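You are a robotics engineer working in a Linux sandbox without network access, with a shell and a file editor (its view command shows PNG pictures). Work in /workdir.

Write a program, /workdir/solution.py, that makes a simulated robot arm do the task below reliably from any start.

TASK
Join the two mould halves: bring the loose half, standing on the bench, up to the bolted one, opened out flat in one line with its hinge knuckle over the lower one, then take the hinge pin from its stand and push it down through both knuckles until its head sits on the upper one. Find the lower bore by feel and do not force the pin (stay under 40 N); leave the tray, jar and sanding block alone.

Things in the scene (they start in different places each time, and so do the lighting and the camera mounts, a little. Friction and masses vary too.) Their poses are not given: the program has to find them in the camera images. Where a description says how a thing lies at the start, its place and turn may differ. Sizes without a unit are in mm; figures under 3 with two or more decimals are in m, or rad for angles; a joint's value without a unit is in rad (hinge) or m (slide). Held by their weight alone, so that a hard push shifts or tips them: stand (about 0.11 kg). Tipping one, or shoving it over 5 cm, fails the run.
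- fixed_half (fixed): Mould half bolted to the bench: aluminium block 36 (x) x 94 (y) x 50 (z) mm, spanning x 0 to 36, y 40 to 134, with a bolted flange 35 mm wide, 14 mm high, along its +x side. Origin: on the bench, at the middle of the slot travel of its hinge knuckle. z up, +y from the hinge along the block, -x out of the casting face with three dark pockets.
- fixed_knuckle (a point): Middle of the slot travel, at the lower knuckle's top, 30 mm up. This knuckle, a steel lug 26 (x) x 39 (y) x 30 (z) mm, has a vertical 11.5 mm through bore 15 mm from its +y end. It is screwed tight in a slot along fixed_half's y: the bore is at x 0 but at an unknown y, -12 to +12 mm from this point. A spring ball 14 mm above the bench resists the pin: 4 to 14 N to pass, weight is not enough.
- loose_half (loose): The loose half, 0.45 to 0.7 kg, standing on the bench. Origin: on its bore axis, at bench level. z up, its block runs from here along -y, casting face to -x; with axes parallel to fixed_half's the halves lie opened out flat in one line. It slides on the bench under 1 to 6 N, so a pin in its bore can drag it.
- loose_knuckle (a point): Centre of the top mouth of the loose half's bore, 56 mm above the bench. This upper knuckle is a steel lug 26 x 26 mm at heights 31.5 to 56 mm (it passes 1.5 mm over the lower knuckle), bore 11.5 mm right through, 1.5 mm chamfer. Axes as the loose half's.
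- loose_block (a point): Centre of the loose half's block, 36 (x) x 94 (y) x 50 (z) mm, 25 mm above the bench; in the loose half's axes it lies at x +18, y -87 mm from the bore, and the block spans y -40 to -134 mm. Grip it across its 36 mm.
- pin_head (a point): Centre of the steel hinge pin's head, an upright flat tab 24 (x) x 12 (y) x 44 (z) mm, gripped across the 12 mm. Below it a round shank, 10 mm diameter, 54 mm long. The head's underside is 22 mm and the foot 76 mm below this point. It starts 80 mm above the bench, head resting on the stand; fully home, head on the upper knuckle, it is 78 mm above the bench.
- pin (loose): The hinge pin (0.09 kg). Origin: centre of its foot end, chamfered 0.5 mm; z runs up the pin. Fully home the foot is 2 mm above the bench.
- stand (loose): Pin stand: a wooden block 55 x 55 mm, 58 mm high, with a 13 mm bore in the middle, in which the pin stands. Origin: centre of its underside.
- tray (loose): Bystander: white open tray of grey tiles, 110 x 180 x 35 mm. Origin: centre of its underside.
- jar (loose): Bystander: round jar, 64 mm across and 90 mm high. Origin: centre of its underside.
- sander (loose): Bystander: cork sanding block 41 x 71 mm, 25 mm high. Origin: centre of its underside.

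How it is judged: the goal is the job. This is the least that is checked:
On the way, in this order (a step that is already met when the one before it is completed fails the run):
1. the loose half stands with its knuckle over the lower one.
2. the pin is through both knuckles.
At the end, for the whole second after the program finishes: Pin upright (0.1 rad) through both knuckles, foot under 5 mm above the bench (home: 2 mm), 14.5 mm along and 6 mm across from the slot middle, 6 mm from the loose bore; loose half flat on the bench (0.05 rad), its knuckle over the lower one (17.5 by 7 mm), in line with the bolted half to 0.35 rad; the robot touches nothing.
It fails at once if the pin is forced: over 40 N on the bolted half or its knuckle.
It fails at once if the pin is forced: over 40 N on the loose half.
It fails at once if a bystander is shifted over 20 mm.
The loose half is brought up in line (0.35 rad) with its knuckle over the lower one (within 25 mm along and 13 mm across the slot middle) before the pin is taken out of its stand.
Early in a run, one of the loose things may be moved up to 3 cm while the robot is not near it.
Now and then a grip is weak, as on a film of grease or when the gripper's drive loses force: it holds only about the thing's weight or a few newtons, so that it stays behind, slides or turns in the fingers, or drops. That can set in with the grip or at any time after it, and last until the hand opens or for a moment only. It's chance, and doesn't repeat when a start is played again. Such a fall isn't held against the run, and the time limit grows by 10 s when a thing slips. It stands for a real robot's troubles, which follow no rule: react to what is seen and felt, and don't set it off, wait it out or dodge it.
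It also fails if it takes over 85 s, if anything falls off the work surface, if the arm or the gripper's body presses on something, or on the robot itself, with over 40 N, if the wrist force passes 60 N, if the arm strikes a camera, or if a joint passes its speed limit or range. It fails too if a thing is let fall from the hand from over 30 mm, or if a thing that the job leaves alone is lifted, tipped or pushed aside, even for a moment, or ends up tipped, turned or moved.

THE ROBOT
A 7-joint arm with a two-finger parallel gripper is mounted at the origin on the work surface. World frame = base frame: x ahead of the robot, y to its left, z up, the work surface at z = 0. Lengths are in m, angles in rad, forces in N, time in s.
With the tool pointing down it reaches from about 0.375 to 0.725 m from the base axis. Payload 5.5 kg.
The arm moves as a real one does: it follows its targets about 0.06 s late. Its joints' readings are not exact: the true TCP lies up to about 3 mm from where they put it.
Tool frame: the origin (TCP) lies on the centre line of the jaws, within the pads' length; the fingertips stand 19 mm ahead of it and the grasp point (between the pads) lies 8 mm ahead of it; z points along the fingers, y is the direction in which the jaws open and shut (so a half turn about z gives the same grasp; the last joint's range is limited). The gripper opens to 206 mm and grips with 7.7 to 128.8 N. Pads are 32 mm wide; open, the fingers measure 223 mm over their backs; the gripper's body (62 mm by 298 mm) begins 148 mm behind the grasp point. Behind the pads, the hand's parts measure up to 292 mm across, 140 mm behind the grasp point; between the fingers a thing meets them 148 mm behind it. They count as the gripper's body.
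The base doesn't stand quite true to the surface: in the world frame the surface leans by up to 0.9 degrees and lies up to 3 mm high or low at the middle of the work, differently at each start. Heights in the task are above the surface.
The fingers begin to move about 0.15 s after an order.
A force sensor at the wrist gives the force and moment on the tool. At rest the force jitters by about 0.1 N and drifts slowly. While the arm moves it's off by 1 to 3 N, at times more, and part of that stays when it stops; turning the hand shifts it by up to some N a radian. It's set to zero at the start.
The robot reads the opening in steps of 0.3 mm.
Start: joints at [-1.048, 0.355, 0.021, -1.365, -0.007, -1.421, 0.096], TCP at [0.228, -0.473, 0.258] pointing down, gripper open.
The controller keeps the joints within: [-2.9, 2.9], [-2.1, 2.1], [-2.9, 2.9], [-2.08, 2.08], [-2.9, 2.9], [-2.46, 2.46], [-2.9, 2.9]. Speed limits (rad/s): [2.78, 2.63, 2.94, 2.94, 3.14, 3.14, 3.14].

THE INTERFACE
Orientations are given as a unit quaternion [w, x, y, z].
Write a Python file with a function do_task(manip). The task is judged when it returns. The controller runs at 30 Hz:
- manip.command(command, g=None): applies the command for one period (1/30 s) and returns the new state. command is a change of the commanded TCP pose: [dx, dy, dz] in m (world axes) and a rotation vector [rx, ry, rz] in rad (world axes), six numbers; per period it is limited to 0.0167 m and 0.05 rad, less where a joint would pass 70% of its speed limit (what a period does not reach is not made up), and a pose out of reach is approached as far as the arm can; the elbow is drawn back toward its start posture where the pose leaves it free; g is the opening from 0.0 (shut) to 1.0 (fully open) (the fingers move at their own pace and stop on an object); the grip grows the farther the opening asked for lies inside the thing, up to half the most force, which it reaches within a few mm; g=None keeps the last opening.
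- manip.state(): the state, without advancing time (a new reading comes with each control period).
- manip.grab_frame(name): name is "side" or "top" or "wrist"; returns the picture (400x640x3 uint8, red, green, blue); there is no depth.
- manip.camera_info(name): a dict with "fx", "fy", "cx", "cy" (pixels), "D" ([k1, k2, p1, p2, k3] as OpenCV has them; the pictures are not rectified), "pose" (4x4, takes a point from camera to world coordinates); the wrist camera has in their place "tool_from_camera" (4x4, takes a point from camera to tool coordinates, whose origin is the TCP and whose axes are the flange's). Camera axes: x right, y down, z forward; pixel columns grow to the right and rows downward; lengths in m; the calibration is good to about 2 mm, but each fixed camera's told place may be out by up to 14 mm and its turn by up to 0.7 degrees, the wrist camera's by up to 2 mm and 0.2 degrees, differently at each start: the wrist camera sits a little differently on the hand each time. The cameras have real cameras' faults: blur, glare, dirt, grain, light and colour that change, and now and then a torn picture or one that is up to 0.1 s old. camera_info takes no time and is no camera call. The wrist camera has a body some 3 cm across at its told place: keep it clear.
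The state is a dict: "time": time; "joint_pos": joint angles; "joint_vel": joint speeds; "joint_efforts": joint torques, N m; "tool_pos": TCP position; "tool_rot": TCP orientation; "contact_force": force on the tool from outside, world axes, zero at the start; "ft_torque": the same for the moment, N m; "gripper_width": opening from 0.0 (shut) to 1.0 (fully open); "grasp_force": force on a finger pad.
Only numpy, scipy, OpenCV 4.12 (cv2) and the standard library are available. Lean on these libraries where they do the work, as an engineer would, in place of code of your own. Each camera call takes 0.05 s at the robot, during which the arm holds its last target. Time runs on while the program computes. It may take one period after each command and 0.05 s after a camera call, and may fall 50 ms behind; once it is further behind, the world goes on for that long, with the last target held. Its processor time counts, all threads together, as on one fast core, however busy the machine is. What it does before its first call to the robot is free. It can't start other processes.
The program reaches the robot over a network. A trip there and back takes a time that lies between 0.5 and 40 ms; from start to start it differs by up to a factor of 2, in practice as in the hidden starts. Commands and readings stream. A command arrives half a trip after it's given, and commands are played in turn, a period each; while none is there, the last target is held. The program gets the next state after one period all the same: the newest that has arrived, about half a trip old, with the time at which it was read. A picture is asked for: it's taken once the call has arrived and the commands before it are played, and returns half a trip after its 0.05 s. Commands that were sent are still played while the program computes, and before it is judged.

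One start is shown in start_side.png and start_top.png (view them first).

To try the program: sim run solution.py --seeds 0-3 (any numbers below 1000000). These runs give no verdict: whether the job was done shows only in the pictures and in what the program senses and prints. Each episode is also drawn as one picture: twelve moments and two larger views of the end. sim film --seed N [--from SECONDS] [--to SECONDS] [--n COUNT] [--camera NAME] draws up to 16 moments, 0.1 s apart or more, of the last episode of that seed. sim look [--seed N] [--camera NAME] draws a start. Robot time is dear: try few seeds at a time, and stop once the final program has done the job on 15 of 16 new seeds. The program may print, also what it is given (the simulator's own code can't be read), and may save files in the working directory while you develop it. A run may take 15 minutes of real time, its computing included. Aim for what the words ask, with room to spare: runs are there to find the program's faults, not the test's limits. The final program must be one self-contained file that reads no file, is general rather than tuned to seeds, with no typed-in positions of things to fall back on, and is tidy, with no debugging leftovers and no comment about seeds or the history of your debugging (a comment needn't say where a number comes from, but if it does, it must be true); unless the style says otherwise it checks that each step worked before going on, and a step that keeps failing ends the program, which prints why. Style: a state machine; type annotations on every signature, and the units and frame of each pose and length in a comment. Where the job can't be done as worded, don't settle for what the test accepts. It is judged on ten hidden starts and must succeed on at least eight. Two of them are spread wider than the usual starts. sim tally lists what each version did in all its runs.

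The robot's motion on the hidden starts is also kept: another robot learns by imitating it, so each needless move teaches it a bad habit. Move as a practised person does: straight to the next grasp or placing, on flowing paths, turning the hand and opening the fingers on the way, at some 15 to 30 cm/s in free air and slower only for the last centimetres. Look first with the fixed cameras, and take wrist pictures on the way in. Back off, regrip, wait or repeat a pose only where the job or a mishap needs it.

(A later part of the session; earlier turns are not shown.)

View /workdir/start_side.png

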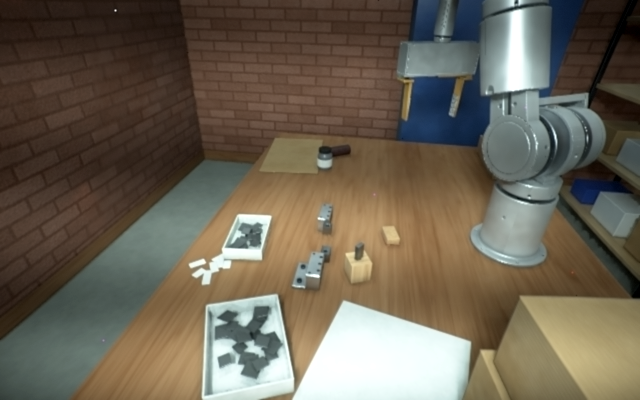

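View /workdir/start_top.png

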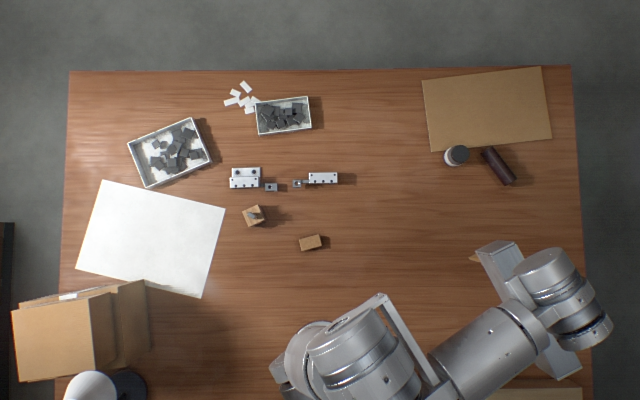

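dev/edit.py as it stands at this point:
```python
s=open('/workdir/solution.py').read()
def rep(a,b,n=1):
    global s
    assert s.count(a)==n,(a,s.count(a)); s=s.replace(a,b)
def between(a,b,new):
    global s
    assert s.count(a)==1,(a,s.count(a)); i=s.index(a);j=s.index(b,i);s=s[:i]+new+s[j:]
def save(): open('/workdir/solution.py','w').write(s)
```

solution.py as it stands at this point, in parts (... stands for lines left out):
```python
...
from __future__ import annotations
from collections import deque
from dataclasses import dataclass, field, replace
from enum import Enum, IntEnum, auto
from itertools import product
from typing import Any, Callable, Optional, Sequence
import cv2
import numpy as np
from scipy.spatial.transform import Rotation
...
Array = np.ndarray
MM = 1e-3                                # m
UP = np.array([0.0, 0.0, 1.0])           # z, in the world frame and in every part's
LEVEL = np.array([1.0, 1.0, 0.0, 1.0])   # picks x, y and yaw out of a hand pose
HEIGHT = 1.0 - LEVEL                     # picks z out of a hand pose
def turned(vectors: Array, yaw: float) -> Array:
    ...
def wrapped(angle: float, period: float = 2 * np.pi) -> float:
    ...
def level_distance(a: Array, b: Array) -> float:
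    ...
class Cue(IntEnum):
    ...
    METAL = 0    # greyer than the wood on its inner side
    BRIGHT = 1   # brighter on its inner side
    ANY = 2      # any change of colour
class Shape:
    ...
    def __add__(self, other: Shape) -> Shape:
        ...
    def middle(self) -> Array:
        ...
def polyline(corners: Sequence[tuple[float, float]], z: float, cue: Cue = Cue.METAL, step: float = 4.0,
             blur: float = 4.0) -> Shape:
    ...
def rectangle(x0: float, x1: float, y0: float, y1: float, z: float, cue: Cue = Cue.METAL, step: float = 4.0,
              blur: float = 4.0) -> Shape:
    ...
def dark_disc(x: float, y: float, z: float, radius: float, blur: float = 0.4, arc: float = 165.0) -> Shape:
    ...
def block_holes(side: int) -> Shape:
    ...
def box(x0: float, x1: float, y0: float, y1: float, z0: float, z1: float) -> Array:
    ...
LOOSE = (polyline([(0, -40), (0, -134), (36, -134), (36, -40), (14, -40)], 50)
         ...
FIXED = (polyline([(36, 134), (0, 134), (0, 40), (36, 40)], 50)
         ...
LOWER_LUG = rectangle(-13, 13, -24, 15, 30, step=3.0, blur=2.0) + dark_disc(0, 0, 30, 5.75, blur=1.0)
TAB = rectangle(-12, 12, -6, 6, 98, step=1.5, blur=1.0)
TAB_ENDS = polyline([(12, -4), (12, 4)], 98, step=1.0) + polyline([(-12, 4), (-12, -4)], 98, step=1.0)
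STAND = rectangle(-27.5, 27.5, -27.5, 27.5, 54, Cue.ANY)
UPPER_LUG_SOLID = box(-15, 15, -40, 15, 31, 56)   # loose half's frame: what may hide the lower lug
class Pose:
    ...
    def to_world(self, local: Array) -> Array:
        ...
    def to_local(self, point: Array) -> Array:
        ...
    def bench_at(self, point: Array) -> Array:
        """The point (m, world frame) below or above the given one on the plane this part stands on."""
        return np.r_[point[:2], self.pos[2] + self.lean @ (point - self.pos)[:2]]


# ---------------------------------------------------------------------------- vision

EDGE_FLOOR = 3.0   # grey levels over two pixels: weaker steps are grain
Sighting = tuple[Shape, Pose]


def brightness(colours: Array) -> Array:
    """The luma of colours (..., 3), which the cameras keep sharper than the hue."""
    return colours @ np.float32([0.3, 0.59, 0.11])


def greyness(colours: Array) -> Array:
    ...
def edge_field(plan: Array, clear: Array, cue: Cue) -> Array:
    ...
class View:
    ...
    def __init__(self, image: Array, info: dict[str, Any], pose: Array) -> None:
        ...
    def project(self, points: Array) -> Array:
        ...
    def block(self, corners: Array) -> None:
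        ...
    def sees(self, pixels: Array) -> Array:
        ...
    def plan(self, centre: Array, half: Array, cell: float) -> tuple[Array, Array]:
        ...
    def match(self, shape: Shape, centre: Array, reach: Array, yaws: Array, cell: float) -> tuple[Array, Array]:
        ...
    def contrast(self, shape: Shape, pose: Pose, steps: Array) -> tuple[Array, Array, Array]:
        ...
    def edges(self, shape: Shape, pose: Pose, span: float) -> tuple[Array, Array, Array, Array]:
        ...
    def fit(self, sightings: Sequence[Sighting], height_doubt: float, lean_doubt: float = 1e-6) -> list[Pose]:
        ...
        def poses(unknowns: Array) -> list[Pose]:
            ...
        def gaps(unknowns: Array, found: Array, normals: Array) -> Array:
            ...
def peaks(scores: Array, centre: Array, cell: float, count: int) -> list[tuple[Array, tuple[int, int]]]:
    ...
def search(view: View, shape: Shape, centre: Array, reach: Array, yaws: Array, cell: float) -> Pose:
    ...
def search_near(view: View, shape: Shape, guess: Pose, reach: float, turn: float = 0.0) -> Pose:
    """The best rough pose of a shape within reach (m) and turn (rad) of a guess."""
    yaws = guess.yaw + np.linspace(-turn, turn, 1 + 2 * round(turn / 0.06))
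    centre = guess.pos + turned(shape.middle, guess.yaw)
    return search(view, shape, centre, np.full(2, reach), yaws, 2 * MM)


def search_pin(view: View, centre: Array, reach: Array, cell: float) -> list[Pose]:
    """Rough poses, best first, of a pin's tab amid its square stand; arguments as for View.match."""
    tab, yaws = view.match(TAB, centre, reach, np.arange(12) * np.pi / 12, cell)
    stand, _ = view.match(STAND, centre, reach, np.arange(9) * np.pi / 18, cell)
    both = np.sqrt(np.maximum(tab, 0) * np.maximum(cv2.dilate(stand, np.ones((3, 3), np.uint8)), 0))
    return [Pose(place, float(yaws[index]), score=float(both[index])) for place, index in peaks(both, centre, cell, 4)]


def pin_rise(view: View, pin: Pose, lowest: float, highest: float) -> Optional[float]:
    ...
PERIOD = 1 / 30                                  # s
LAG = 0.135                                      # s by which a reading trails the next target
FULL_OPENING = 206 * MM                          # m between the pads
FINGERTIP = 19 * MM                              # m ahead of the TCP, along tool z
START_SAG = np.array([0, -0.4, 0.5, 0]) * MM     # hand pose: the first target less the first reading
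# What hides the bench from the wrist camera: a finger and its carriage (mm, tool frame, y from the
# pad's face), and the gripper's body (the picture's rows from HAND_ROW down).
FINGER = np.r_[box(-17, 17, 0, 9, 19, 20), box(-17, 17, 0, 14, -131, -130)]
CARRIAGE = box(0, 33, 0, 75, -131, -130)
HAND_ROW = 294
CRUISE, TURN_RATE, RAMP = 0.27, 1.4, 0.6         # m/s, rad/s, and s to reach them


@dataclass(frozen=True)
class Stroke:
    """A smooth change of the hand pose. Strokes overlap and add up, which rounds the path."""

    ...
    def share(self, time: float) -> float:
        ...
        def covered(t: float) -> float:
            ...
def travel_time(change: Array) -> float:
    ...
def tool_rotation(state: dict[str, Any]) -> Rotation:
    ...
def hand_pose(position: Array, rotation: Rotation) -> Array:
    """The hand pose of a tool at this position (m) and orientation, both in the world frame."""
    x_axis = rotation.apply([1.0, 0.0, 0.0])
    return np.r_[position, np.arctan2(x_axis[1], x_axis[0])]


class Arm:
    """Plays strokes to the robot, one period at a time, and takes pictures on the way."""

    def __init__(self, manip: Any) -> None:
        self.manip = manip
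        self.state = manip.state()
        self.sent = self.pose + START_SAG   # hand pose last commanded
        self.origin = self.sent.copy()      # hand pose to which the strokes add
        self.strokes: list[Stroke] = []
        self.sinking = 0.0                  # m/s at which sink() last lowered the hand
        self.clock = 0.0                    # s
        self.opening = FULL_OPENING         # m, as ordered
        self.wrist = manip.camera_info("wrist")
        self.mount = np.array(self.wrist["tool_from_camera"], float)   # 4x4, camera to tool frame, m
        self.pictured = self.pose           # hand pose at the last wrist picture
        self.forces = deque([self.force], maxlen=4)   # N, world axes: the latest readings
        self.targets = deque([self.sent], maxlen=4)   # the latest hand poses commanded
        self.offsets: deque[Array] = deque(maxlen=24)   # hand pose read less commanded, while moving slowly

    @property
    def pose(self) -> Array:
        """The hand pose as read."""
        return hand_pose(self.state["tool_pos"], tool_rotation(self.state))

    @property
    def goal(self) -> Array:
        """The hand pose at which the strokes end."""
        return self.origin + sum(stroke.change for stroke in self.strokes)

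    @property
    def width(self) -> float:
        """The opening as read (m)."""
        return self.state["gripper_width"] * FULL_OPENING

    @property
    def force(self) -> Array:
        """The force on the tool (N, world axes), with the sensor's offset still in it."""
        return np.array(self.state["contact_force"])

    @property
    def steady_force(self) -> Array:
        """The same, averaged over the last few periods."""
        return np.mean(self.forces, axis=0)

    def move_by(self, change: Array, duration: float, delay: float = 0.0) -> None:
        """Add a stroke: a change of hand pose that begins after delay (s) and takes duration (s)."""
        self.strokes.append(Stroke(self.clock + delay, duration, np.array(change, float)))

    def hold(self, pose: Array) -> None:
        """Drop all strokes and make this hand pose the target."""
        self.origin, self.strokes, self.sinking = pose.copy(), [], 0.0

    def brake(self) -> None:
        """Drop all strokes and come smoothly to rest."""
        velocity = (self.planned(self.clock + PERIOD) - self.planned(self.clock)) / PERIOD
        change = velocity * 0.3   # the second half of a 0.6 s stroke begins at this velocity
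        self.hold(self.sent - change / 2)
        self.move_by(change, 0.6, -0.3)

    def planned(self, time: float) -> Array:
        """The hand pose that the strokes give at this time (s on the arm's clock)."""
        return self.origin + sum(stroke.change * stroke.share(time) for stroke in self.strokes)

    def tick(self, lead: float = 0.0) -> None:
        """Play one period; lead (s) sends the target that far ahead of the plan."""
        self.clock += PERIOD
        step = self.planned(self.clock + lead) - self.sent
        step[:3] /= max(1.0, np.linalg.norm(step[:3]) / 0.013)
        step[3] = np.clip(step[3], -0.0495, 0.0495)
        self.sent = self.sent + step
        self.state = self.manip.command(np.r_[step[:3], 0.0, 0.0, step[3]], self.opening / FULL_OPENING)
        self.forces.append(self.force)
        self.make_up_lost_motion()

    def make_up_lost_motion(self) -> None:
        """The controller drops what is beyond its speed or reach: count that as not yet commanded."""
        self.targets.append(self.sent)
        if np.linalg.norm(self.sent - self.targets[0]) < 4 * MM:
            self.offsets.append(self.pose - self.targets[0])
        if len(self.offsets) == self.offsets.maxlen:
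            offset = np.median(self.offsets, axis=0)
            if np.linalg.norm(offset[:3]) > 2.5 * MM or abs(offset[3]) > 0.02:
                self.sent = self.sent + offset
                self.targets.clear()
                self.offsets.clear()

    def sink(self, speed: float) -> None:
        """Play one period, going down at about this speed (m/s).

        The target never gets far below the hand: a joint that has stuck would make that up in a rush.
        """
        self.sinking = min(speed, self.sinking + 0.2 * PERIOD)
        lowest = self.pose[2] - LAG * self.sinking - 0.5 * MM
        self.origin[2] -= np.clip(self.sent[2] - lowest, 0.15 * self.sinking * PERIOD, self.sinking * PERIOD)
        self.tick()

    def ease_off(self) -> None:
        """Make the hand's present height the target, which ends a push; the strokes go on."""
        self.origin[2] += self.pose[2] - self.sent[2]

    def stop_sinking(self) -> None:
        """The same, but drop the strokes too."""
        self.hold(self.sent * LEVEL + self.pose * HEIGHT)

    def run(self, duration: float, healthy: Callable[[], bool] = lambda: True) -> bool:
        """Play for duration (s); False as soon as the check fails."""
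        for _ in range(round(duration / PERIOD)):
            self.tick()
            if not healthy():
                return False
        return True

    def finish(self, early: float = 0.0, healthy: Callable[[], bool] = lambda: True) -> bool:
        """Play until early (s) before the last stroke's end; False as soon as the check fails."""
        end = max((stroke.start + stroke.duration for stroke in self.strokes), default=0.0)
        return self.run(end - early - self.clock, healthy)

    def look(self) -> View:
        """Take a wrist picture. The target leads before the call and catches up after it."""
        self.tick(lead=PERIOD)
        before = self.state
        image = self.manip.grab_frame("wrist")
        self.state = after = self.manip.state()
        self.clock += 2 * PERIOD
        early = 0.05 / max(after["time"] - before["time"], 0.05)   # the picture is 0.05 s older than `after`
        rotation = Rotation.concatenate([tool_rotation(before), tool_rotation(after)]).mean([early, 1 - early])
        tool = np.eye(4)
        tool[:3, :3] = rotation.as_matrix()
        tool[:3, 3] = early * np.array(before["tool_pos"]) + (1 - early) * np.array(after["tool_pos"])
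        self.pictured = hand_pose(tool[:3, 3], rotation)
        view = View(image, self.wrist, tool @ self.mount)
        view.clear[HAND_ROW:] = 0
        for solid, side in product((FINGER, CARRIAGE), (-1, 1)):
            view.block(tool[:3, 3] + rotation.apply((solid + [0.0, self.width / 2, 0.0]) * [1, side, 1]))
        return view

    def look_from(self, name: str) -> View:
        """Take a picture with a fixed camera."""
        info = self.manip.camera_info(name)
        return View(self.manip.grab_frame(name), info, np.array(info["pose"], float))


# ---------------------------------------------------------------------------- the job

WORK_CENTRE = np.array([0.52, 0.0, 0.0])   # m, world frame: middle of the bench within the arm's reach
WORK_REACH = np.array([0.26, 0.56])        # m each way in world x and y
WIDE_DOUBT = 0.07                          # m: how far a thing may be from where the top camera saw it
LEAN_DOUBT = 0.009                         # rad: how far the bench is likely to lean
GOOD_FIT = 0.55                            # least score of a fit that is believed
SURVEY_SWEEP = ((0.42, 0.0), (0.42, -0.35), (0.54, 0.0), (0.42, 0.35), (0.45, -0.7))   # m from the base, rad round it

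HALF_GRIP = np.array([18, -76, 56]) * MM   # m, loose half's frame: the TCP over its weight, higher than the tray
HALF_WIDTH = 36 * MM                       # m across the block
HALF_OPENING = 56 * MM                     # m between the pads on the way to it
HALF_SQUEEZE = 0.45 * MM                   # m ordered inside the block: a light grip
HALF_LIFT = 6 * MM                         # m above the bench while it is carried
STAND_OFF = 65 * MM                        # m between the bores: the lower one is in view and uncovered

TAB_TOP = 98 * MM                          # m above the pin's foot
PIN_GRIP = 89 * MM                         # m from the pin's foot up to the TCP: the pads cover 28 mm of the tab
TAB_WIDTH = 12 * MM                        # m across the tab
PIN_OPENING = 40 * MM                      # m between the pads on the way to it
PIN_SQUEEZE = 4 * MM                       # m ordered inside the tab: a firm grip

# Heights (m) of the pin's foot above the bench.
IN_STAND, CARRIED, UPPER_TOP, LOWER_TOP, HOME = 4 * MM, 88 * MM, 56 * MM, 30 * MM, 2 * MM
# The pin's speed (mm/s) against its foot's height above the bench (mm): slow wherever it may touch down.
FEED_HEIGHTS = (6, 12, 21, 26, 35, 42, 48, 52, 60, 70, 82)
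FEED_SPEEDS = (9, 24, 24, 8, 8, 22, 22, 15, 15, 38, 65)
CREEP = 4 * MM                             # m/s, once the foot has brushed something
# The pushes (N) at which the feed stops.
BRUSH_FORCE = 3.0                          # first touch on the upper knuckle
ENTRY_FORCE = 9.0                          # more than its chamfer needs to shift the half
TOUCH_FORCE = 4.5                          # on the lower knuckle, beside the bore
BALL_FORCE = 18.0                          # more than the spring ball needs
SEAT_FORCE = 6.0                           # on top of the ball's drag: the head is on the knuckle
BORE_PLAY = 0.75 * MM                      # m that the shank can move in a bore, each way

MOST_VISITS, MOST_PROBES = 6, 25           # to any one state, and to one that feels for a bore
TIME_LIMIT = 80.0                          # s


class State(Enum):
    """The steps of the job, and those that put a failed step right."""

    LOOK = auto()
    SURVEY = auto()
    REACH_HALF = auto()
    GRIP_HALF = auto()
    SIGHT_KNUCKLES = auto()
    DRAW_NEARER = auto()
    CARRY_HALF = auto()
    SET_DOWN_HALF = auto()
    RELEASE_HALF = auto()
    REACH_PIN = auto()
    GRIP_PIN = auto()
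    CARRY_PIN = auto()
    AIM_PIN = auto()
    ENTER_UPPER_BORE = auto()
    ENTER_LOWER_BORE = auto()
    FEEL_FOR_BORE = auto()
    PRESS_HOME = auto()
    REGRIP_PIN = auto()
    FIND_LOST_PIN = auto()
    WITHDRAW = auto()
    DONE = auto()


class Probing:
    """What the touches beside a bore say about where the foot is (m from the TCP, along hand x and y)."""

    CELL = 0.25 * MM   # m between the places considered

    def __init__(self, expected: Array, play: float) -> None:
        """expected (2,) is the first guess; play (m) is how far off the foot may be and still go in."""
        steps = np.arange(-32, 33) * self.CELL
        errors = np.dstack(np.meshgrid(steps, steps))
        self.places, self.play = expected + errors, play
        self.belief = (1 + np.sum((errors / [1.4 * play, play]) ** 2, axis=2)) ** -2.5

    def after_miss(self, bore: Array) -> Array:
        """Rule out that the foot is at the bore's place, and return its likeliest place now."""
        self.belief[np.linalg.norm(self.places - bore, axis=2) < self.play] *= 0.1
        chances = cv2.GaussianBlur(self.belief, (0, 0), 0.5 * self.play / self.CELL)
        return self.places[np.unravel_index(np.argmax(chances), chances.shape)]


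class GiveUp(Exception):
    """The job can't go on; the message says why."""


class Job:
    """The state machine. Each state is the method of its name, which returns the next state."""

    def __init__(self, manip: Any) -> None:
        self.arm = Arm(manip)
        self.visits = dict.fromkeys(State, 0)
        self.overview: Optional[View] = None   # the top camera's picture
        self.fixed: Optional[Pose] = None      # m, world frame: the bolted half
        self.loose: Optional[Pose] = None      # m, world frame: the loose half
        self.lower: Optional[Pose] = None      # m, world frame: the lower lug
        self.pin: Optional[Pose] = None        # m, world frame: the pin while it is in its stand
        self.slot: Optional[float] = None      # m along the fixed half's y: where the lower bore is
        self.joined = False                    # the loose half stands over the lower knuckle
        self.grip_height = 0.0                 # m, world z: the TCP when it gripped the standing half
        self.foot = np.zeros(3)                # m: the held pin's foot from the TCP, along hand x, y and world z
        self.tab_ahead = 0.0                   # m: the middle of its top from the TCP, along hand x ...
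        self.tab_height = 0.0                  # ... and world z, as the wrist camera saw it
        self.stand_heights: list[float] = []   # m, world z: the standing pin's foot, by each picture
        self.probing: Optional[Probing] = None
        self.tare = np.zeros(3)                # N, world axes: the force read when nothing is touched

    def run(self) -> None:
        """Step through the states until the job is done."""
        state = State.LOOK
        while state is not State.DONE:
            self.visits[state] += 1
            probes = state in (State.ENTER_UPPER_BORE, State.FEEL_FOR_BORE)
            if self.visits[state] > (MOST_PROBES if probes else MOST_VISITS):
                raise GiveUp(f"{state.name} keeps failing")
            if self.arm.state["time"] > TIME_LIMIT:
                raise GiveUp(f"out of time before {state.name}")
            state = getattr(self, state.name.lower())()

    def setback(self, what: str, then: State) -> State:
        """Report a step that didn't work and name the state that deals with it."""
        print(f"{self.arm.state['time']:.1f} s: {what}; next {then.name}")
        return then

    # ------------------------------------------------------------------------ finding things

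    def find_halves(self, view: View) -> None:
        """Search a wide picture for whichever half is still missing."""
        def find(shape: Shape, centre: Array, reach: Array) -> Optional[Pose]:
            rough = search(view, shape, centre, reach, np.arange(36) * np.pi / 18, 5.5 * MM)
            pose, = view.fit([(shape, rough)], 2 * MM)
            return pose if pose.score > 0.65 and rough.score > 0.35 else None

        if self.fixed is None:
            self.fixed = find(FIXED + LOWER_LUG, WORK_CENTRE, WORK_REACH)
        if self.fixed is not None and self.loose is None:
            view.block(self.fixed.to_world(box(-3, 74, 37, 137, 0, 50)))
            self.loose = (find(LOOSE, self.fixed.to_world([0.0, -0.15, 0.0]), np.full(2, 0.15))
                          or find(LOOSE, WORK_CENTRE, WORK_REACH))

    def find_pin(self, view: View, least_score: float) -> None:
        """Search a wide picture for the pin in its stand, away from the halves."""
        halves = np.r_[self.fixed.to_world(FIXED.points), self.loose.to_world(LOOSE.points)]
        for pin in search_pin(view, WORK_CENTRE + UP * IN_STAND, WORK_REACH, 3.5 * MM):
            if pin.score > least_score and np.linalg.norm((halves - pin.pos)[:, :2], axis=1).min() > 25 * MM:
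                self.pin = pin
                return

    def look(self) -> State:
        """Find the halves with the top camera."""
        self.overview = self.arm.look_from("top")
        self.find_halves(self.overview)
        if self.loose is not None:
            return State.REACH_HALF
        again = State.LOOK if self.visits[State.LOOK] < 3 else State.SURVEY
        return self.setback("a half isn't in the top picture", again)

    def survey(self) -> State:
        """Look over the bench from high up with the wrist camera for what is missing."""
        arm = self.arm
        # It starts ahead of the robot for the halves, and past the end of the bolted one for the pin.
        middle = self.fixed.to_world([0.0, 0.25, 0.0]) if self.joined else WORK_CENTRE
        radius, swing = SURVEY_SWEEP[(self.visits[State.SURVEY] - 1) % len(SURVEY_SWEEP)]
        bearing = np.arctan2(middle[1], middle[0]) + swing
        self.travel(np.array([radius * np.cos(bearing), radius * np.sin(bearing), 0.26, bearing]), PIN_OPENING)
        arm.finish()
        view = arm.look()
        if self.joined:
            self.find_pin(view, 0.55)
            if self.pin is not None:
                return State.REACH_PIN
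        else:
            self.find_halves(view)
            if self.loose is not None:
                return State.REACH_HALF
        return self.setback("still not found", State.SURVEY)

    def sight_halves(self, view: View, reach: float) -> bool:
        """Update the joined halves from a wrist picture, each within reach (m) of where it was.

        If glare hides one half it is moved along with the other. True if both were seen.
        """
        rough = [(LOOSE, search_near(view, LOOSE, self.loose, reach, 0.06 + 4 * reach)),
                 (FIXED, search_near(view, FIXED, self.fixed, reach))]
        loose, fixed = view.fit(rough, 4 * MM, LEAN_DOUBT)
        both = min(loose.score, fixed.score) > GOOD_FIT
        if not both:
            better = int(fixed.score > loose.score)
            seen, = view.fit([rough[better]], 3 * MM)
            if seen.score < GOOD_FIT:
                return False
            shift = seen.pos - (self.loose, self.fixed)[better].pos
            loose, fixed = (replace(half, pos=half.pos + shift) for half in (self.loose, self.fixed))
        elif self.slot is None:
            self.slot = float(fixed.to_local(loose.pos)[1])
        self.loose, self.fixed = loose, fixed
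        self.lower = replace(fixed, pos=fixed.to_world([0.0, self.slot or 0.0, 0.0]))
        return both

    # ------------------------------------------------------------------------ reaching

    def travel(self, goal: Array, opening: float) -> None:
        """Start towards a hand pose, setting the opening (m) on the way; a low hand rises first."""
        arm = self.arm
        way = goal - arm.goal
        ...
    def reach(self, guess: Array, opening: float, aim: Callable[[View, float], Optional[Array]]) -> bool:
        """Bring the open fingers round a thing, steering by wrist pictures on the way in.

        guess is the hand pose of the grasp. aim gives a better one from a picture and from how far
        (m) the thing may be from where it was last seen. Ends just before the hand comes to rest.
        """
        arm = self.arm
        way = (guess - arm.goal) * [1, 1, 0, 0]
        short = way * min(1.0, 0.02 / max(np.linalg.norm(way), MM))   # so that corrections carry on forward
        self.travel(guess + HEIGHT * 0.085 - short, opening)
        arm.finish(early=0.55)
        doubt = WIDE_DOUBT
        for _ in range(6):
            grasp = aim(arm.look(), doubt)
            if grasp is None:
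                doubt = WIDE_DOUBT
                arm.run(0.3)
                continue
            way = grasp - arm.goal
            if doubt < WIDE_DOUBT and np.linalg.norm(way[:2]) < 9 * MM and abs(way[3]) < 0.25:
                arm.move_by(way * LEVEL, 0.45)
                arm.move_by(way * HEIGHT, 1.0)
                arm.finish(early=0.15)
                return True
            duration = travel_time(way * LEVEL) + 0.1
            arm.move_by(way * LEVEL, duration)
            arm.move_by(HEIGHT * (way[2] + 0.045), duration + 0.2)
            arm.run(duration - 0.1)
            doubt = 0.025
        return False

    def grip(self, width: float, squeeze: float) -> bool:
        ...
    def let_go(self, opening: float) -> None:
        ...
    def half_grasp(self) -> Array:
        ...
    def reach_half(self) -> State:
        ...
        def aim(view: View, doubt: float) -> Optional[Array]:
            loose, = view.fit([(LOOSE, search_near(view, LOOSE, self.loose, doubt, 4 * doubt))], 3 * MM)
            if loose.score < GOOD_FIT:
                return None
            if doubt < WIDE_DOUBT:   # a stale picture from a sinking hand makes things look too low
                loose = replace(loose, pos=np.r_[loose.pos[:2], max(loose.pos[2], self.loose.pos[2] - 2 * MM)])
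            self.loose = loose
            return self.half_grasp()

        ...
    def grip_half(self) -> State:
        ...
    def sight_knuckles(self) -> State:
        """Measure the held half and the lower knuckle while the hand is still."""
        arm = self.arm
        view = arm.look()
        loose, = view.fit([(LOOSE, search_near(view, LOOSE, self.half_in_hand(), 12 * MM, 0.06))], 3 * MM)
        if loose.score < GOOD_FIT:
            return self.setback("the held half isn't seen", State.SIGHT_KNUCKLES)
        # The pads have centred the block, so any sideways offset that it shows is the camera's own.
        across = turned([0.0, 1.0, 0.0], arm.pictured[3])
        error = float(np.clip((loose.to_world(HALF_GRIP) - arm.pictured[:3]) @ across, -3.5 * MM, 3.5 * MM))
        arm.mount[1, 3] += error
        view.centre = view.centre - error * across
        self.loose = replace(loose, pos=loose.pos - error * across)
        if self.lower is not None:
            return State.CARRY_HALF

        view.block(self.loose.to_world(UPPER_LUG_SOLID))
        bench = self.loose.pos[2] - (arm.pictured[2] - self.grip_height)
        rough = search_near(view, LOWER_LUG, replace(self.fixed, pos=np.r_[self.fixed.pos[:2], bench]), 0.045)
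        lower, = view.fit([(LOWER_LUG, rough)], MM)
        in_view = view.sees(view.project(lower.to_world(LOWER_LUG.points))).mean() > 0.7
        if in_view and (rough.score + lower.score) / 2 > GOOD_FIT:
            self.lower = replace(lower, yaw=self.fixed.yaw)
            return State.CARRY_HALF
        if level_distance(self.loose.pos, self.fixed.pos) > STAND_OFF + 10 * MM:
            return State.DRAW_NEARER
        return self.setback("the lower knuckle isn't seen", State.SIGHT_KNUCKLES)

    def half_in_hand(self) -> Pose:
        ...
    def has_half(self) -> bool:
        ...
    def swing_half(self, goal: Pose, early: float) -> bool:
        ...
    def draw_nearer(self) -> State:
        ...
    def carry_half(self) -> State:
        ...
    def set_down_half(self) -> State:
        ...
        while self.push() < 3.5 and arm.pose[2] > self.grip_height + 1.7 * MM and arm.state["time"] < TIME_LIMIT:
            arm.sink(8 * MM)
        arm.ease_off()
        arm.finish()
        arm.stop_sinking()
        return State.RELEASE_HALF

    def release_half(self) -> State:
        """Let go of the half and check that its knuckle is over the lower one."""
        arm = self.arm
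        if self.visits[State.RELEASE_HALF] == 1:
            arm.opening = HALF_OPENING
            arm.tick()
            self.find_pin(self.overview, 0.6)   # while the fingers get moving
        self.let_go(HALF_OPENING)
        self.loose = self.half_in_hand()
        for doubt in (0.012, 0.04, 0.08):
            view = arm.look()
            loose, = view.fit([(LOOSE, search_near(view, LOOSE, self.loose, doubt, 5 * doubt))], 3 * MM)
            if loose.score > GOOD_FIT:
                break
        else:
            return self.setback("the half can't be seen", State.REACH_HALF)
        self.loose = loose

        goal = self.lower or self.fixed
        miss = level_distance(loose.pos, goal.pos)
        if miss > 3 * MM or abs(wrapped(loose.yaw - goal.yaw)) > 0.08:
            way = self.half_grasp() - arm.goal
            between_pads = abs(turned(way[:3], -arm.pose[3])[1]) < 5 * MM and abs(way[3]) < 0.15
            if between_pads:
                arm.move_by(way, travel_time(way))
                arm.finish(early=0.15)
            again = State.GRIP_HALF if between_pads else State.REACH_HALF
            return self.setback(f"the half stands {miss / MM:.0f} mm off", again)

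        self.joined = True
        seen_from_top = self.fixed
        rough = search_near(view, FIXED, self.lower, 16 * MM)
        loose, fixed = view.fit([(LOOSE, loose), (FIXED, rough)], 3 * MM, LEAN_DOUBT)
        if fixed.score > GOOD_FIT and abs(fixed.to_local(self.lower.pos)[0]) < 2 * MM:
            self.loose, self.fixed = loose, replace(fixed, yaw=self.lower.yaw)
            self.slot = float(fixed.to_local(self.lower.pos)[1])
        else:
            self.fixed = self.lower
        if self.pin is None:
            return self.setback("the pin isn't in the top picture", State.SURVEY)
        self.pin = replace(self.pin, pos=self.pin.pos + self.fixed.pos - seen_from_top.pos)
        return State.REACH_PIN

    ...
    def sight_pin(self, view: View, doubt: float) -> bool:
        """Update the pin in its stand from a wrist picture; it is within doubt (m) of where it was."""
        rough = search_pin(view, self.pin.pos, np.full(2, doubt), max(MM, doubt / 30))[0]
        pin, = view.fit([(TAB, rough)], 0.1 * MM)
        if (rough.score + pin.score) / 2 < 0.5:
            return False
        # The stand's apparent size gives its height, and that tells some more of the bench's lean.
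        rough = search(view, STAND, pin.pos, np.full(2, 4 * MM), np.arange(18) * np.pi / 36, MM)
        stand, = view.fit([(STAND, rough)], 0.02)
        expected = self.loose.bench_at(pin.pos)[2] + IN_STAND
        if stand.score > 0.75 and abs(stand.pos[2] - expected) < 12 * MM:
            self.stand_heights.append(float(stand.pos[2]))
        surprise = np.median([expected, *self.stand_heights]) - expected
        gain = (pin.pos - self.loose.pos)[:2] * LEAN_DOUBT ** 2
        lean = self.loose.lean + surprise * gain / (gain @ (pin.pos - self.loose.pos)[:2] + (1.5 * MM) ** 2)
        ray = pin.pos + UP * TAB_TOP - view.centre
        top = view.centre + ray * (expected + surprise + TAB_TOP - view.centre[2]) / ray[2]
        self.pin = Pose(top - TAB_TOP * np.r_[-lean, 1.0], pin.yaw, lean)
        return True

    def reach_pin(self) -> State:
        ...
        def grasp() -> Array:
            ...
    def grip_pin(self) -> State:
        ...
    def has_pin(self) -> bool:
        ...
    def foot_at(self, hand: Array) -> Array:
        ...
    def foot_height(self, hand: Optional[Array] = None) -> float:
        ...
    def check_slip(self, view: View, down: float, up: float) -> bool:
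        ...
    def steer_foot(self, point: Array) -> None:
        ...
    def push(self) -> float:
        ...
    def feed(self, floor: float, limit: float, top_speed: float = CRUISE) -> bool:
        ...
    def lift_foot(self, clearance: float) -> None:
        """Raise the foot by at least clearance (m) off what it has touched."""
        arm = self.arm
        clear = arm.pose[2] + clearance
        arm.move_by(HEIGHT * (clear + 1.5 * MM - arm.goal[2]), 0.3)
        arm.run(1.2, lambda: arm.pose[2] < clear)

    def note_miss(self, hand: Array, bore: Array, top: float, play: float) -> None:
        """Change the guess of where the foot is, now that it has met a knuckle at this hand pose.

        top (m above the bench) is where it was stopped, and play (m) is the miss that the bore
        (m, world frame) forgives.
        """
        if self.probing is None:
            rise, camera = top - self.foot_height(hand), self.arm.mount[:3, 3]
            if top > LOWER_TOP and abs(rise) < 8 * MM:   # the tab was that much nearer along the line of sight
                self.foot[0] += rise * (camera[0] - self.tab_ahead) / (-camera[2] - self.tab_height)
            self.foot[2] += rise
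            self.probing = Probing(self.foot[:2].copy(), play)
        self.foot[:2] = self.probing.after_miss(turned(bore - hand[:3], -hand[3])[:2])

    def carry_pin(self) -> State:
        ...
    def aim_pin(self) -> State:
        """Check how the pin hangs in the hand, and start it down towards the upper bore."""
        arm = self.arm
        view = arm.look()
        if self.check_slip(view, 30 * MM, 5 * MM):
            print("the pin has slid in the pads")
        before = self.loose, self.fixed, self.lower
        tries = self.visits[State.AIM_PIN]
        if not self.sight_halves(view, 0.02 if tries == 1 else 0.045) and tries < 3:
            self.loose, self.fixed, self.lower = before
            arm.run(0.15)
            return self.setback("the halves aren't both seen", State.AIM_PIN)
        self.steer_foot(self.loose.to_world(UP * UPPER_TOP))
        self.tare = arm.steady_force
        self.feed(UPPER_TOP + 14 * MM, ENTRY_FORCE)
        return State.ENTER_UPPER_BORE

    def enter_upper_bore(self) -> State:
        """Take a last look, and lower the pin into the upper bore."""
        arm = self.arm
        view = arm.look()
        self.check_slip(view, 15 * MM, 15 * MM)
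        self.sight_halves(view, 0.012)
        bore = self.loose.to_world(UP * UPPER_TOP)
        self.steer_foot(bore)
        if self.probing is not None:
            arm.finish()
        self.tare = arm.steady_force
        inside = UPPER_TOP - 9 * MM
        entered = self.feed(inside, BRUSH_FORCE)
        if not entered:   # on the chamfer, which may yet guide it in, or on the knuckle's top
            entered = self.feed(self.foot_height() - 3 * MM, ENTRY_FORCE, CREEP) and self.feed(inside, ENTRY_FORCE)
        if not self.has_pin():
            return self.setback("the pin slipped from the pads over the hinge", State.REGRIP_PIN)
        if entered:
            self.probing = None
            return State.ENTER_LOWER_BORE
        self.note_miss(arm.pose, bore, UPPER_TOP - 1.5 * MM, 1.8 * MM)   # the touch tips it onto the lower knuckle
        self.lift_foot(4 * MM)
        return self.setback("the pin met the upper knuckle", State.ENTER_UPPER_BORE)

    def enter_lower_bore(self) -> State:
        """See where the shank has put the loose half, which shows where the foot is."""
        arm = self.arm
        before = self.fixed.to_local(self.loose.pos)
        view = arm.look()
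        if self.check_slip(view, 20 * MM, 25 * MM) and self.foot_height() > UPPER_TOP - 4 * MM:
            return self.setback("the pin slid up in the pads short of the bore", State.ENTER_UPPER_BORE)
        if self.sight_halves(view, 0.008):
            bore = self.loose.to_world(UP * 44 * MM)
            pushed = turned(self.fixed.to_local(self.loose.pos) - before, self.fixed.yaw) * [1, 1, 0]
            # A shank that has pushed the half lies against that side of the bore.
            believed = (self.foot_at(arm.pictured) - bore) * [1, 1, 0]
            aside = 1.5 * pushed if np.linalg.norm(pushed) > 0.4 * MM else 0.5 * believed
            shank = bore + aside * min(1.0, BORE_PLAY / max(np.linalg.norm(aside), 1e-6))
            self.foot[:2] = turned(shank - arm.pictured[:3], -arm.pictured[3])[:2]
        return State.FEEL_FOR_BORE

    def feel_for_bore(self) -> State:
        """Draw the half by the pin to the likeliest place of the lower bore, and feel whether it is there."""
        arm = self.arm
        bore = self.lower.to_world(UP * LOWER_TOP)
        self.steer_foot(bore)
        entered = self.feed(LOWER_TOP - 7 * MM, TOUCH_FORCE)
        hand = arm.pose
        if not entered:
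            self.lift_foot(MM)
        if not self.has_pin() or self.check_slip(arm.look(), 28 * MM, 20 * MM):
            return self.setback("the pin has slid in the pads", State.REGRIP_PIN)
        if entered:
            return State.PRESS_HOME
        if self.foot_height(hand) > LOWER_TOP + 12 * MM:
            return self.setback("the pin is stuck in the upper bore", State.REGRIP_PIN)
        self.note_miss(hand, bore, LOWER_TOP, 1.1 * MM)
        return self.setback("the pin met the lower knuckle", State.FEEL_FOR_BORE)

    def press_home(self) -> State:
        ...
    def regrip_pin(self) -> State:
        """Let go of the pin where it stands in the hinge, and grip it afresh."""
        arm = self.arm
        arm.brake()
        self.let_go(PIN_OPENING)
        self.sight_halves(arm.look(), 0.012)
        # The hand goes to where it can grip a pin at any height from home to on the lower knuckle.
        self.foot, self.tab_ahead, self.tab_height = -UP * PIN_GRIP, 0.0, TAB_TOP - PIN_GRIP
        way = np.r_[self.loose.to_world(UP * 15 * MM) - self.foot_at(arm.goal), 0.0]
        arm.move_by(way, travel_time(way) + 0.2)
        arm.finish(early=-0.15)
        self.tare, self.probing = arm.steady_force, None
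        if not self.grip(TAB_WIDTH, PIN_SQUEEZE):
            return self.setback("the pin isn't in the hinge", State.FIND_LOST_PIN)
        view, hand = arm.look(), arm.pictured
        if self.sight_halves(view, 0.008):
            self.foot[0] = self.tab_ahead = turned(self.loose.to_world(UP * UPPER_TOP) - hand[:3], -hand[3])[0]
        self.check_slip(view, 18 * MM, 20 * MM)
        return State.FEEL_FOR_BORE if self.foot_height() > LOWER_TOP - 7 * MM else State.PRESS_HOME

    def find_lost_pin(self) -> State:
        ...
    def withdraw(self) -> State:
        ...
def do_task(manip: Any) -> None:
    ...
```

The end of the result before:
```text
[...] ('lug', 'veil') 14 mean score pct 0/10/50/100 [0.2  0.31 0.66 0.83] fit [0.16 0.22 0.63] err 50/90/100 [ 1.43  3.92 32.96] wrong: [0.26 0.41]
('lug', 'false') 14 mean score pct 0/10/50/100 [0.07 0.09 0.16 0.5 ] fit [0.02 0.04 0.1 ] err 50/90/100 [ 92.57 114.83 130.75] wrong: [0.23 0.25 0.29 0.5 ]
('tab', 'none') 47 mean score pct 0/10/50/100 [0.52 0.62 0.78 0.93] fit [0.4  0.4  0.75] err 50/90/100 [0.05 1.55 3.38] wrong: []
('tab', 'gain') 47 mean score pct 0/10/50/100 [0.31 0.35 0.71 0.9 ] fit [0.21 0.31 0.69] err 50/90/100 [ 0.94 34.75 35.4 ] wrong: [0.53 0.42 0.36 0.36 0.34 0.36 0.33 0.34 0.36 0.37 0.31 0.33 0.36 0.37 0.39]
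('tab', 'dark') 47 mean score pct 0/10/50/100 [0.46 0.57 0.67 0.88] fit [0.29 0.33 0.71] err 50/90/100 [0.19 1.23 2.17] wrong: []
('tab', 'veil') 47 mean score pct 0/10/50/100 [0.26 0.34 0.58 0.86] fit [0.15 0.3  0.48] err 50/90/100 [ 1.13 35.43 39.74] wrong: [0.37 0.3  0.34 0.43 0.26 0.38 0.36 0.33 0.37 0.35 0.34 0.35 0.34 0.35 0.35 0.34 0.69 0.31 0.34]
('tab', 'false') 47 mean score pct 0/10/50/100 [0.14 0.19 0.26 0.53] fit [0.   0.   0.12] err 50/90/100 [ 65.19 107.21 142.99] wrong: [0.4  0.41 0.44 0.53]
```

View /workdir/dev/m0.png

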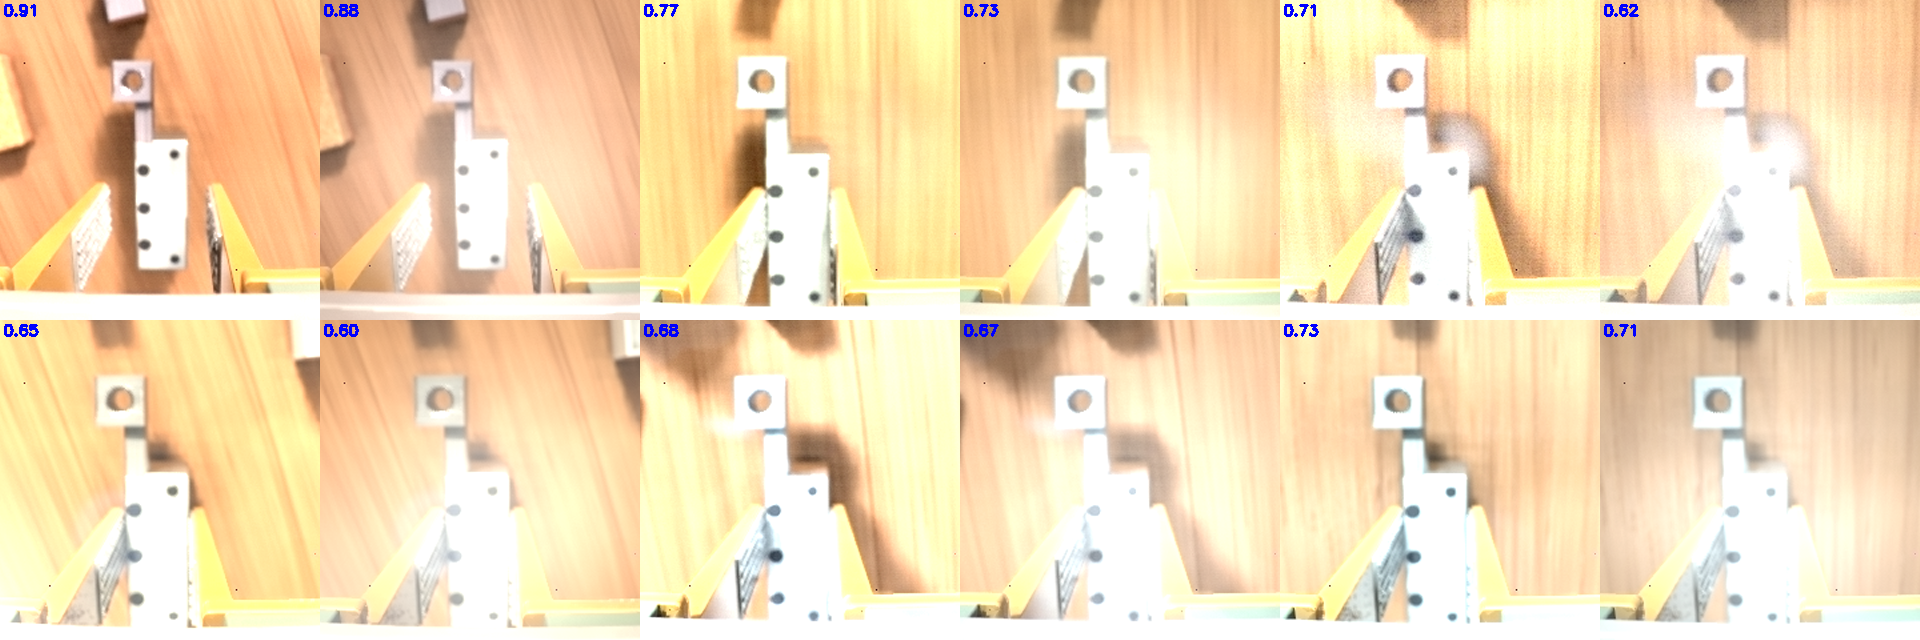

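```bash
cd /workdir/dev && python3 - <<'E'
from edit import *
# --- arm
between('''        self.make_up_lost_motion()
''','''    def sink(self''','''
''')
rep('''        self.targets = deque([self.sent], maxlen=4)   # the latest hand poses commanded
        self.offsets: deque[Array] = deque(maxlen=24)   # hand pose read less commanded, while moving slowly
''','')
rep("CRUISE, TURN_RATE, RAMP = 0.27, 1.4, 0.6 ","CRUISE, TURN_RATE, RAMP = 0.27, 1.3, 0.6 ")
rep('''        step[:3] /= max(1.0, np.linalg.norm(step[:3]) / 0.013)
        step[3] = np.clip(step[3], -0.0495, 0.0495)
''','''        # The controller drops what goes beyond its speed limits, so stay within them.
        step[:3] /= max(1.0, np.linalg.norm(step[:3]) / 0.012)
        step[3] = np.clip(step[3], -0.047, 0.047)
''')
between('''        """Raise the foot by at least''','''    def note_miss''','''        """Raise the foot by at least clearance (m) off what it has touched."""
        arm = self.arm
        clear = arm.pose[2] + clearance
        arm.move_by(HEIGHT * (clearance + 8 * MM), 0.4)   # the joints stick until the target is some mm away
        arm.run(1.5, lambda: arm.pose[2] < clear)
        arm.hold(arm.sent * LEVEL + HEIGHT * (clear + 2 * MM))

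''')
rep("        self.lift_foot(4 * MM)\n","        self.lift_foot(3.5 * MM)\n")
rep("            self.lift_foot(MM)\n","            self.lift_foot(0.8 * MM)\n")
rep("arm.finish(early=0.55)\n        doubt","arm.finish(early=0.45)\n        doubt")

# --- vision
rep('''def search_pin(view''','''def locate(view: View, shape: Shape, guess: Pose, reach: float, turn: float, height_doubt: float) -> Optional[Pose]:
    """The pose of a shape within reach (m), turn (rad) and height_doubt (m) of a guess, if it is seen."""
    rough = search_near(view, shape, guess, reach, turn)
    pose, = view.fit([(shape, rough)], height_doubt)
    return pose if (rough.score + pose.score) / 2 > SEEN else None


def search_pin(view''')
rep('''Sighting = tuple[Shape, Pose]
''','''SEEN = 0.45        # least score of a part that is taken to be there
SEEN_WELL = 0.68   # least score of a fit whose holes haven't been washed out by glare
Sighting = tuple[Shape, Pose]
''')
rep('''GOOD_FIT = 0.55                            # least score of a fit that is believed
''','')
between('''    def sight_halves(self''','''    # ------------------------------------------------------------------------ reaching''','''    def sight_halves(self, view: View, reach: float, pinned: bool = False) -> bool:
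        """Update the joined halves from a wrist picture, each within reach (m) of where it was.

        If glare spoils one, it keeps its place beside the other. But a half that the pin is in
        (pinned) may have been pushed, and tells nothing of the bolted one. True if the loose half
        was seen.
        """
        rough = [(LOOSE, search_near(view, LOOSE, self.loose, reach, 0.06 + 4 * reach)),
                 (FIXED, search_near(view, FIXED, self.fixed, reach))]
        loose, fixed = view.fit(rough, 4 * MM, LEAN_DOUBT)
        if min(loose.score, fixed.score) > SEEN_WELL:
            if self.slot is None:
                self.slot = float(fixed.to_local(loose.pos)[1])
        elif fixed.score > max(loose.score, SEEN_WELL):
            fixed, = view.fit(rough[1:], 3 * MM)
            if loose.score < SEEN or not pinned:
                loose = replace(self.loose, pos=self.loose.pos + fixed.pos - self.fixed.pos, score=loose.score)
        elif loose.score > SEEN:
            loose, = view.fit(rough[:1], 3 * MM)
            fixed = self.fixed if pinned else replace(self.fixed, pos=self.fixed.pos + loose.pos - self.loose.pos)
        else:
            return False
        self.loose, self.fixed = loose, fixed
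        self.lower = replace(fixed, pos=fixed.to_world([0.0, self.slot or 0.0, 0.0]))
        return loose.score > SEEN

''')
rep('''            loose, = view.fit([(LOOSE, search_near(view, LOOSE, self.loose, doubt, 4 * doubt))], 3 * MM)
            if loose.score < GOOD_FIT:
''','''            loose = locate(view, LOOSE, self.loose, doubt, 4 * doubt, 3 * MM)
            if loose is None:
''')
rep('''        loose, = view.fit([(LOOSE, search_near(view, LOOSE, self.half_in_hand(), 12 * MM, 0.06))], 3 * MM)
        if loose.score < GOOD_FIT:
''','''        loose = locate(view, LOOSE, self.half_in_hand(), 12 * MM, 0.06, 3 * MM)
        if loose is None:
''')
between('''        rough = search_near(view, LOWER_LUG''','''            self.lower = replace(lower, yaw''','''        lower = locate(view, LOWER_LUG, replace(self.fixed, pos=np.r_[self.fixed.pos[:2], bench]), 0.045, 0.0, MM)
        if lower is not None and view.sees(view.project(lower.to_world(LOWER_LUG.points))).mean() > 0.7:
''')
rep('''            loose, = view.fit([(LOOSE, search_near(view, LOOSE, self.loose, doubt, 5 * doubt))], 3 * MM)
            if loose.score > GOOD_FIT:
''','''            loose = locate(view, LOOSE, self.loose, doubt, 5 * doubt, 3 * MM)
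            if loose is not None:
''')
rep("if fixed.score > GOOD_FIT and abs(","if fixed.score > SEEN and abs(")
between('''        pin, = view.fit([(TAB, rough)], 0.1 * MM)''','''        expected = self.loose.bench_at(pin.pos)''','''        pin, = view.fit([(TAB, rough)], 0.1 * MM)
        square = search(view, STAND, rough.pos, np.full(2, 5 * MM), np.arange(18) * np.pi / 36, MM)
        stand, = view.fit([(STAND, square)], 0.02)
        if (rough.score + pin.score + stand.score) / 3 < 0.5:
            return False
        if pin.score < 0.3:   # the tab is lost in glare: it is in the middle of the stand
            pin = Pose(stand.pos, self.pin.yaw)
        # The stand's apparent size gives its height, and that tells some more of the bench's lean.
''')
between('''        before = self.loose, self.fixed, self.lower
''','''        self.steer_foot(self.loose.to_world(UP * UPPER_TOP))''','''        tries = self.visits[State.AIM_PIN]
        if not self.sight_halves(view, 0.02 if tries == 1 else 0.045) and tries < 3:
            arm.run(0.15)
            return self.setback("the loose half isn't seen", State.AIM_PIN)
''')
rep('''        if self.sight_halves(view, 0.008):
            bore''','''        if self.sight_halves(view, 0.008, pinned=True):
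            bore''')
rep("self.sight_halves(arm.look(), 0.012)","self.sight_halves(arm.look(), 0.012, pinned=True)")
rep('''        if self.sight_halves(view, 0.008):
            self.foot[0]''','''        if self.sight_halves(view, 0.008, pinned=True):
            self.foot[0]''')
import edit; edit.save()
E
cd ..; grep -n "GOOD_FIT\|targets\|offsets" solution.py; awk 'length>120{print FNR": "length}' solution.py; grep -n "def release_half" -A48 solution.py
```

```text
231:        offsets = []
235:            offsets.append(np.int32(np.round((on_plane - level)[:, :2] / cell)))
236:        radius = np.abs(offsets).max(axis=(0, 1))
240:        for yaw, offset in zip(yaws, offsets):
932:    def release_half(self) -> State:
933-        """Let go of the half and check that its knuckle is over the lower one."""
934-        arm = self.arm
935-        if self.visits[State.RELEASE_HALF] == 1:
936-            arm.opening = HALF_OPENING
937-            arm.tick()
938-            self.find_pin(self.overview, 0.6)   # while the fingers get moving
939-        self.let_go(HALF_OPENING)
940-        self.loose = self.half_in_hand()
941-        for doubt in (0.012, 0.04, 0.08):
942-            view = arm.look()
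943-            loose = locate(view, LOOSE, self.loose, doubt, 5 * doubt, 3 * MM)
944-            if loose is not None:
945-                break
946-        else:
947-            return self.setback("the half can't be seen", State.REACH_HALF)
948-        self.loose = loose
949-
950-        goal = self.lower or self.fixed
951-        miss = level_distance(loose.pos, goal.pos)
952-        if miss > 3 * MM or abs(wrapped(loose.yaw - goal.yaw)) > 0.08:
953-            way = self.half_grasp() - arm.goal
954-            between_pads = abs(turned(way[:3], -arm.pose[3])[1]) < 5 * MM and abs(way[3]) < 0.15
955-            if between_pads:
956-                arm.move_by(way, travel_time(way))
957-                arm.finish(early=0.15)
958-            again = State.GRIP_HALF if between_pads else State.REACH_HALF
959-            return self.setback(f"the half stands {miss / MM:.0f} mm off", again)
960-
961-        self.joined = True
962-        seen_from_top = self.fixed
963-        rough = search_near(view, FIXED, self.lower, 16 * MM)
964-        loose, fixed = view.fit([(LOOSE, loose), (FIXED, rough)], 3 * MM, LEAN_DOUBT)
965-        if fixed.score > SEEN and abs(fixed.to_local(self.lower.pos)[0]) < 2 * MM:
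966-            self.loose, self.fixed = loose, replace(fixed, yaw=self.lower.yaw)
967-            self.slot = float(fixed.to_local(self.lower.pos)[1])
968-        else:
969-            self.fixed = self.lower
970-        if self.pin is None:
971-            return self.setback("the pin isn't in the top picture", State.SURVEY)
972-        self.pin = replace(self.pin, pos=self.pin.pos + self.fixed.pos - seen_from_top.pos)
973-        return State.REACH_PIN
974-
975-    # ------------------------------------------------------------------------ the pin
976-
977-    def sight_pin(self, view: View, doubt: float) -> bool:
978-        """Update the pin in its stand from a wrist picture; it is within doubt (m) of where it was."""
979-        rough = search_pin(view, self.pin.pos, np.full(2, doubt), max(MM, doubt / 30))[0]
980-        pin, = view.fit([(TAB, rough)], 0.1 * MM)
```

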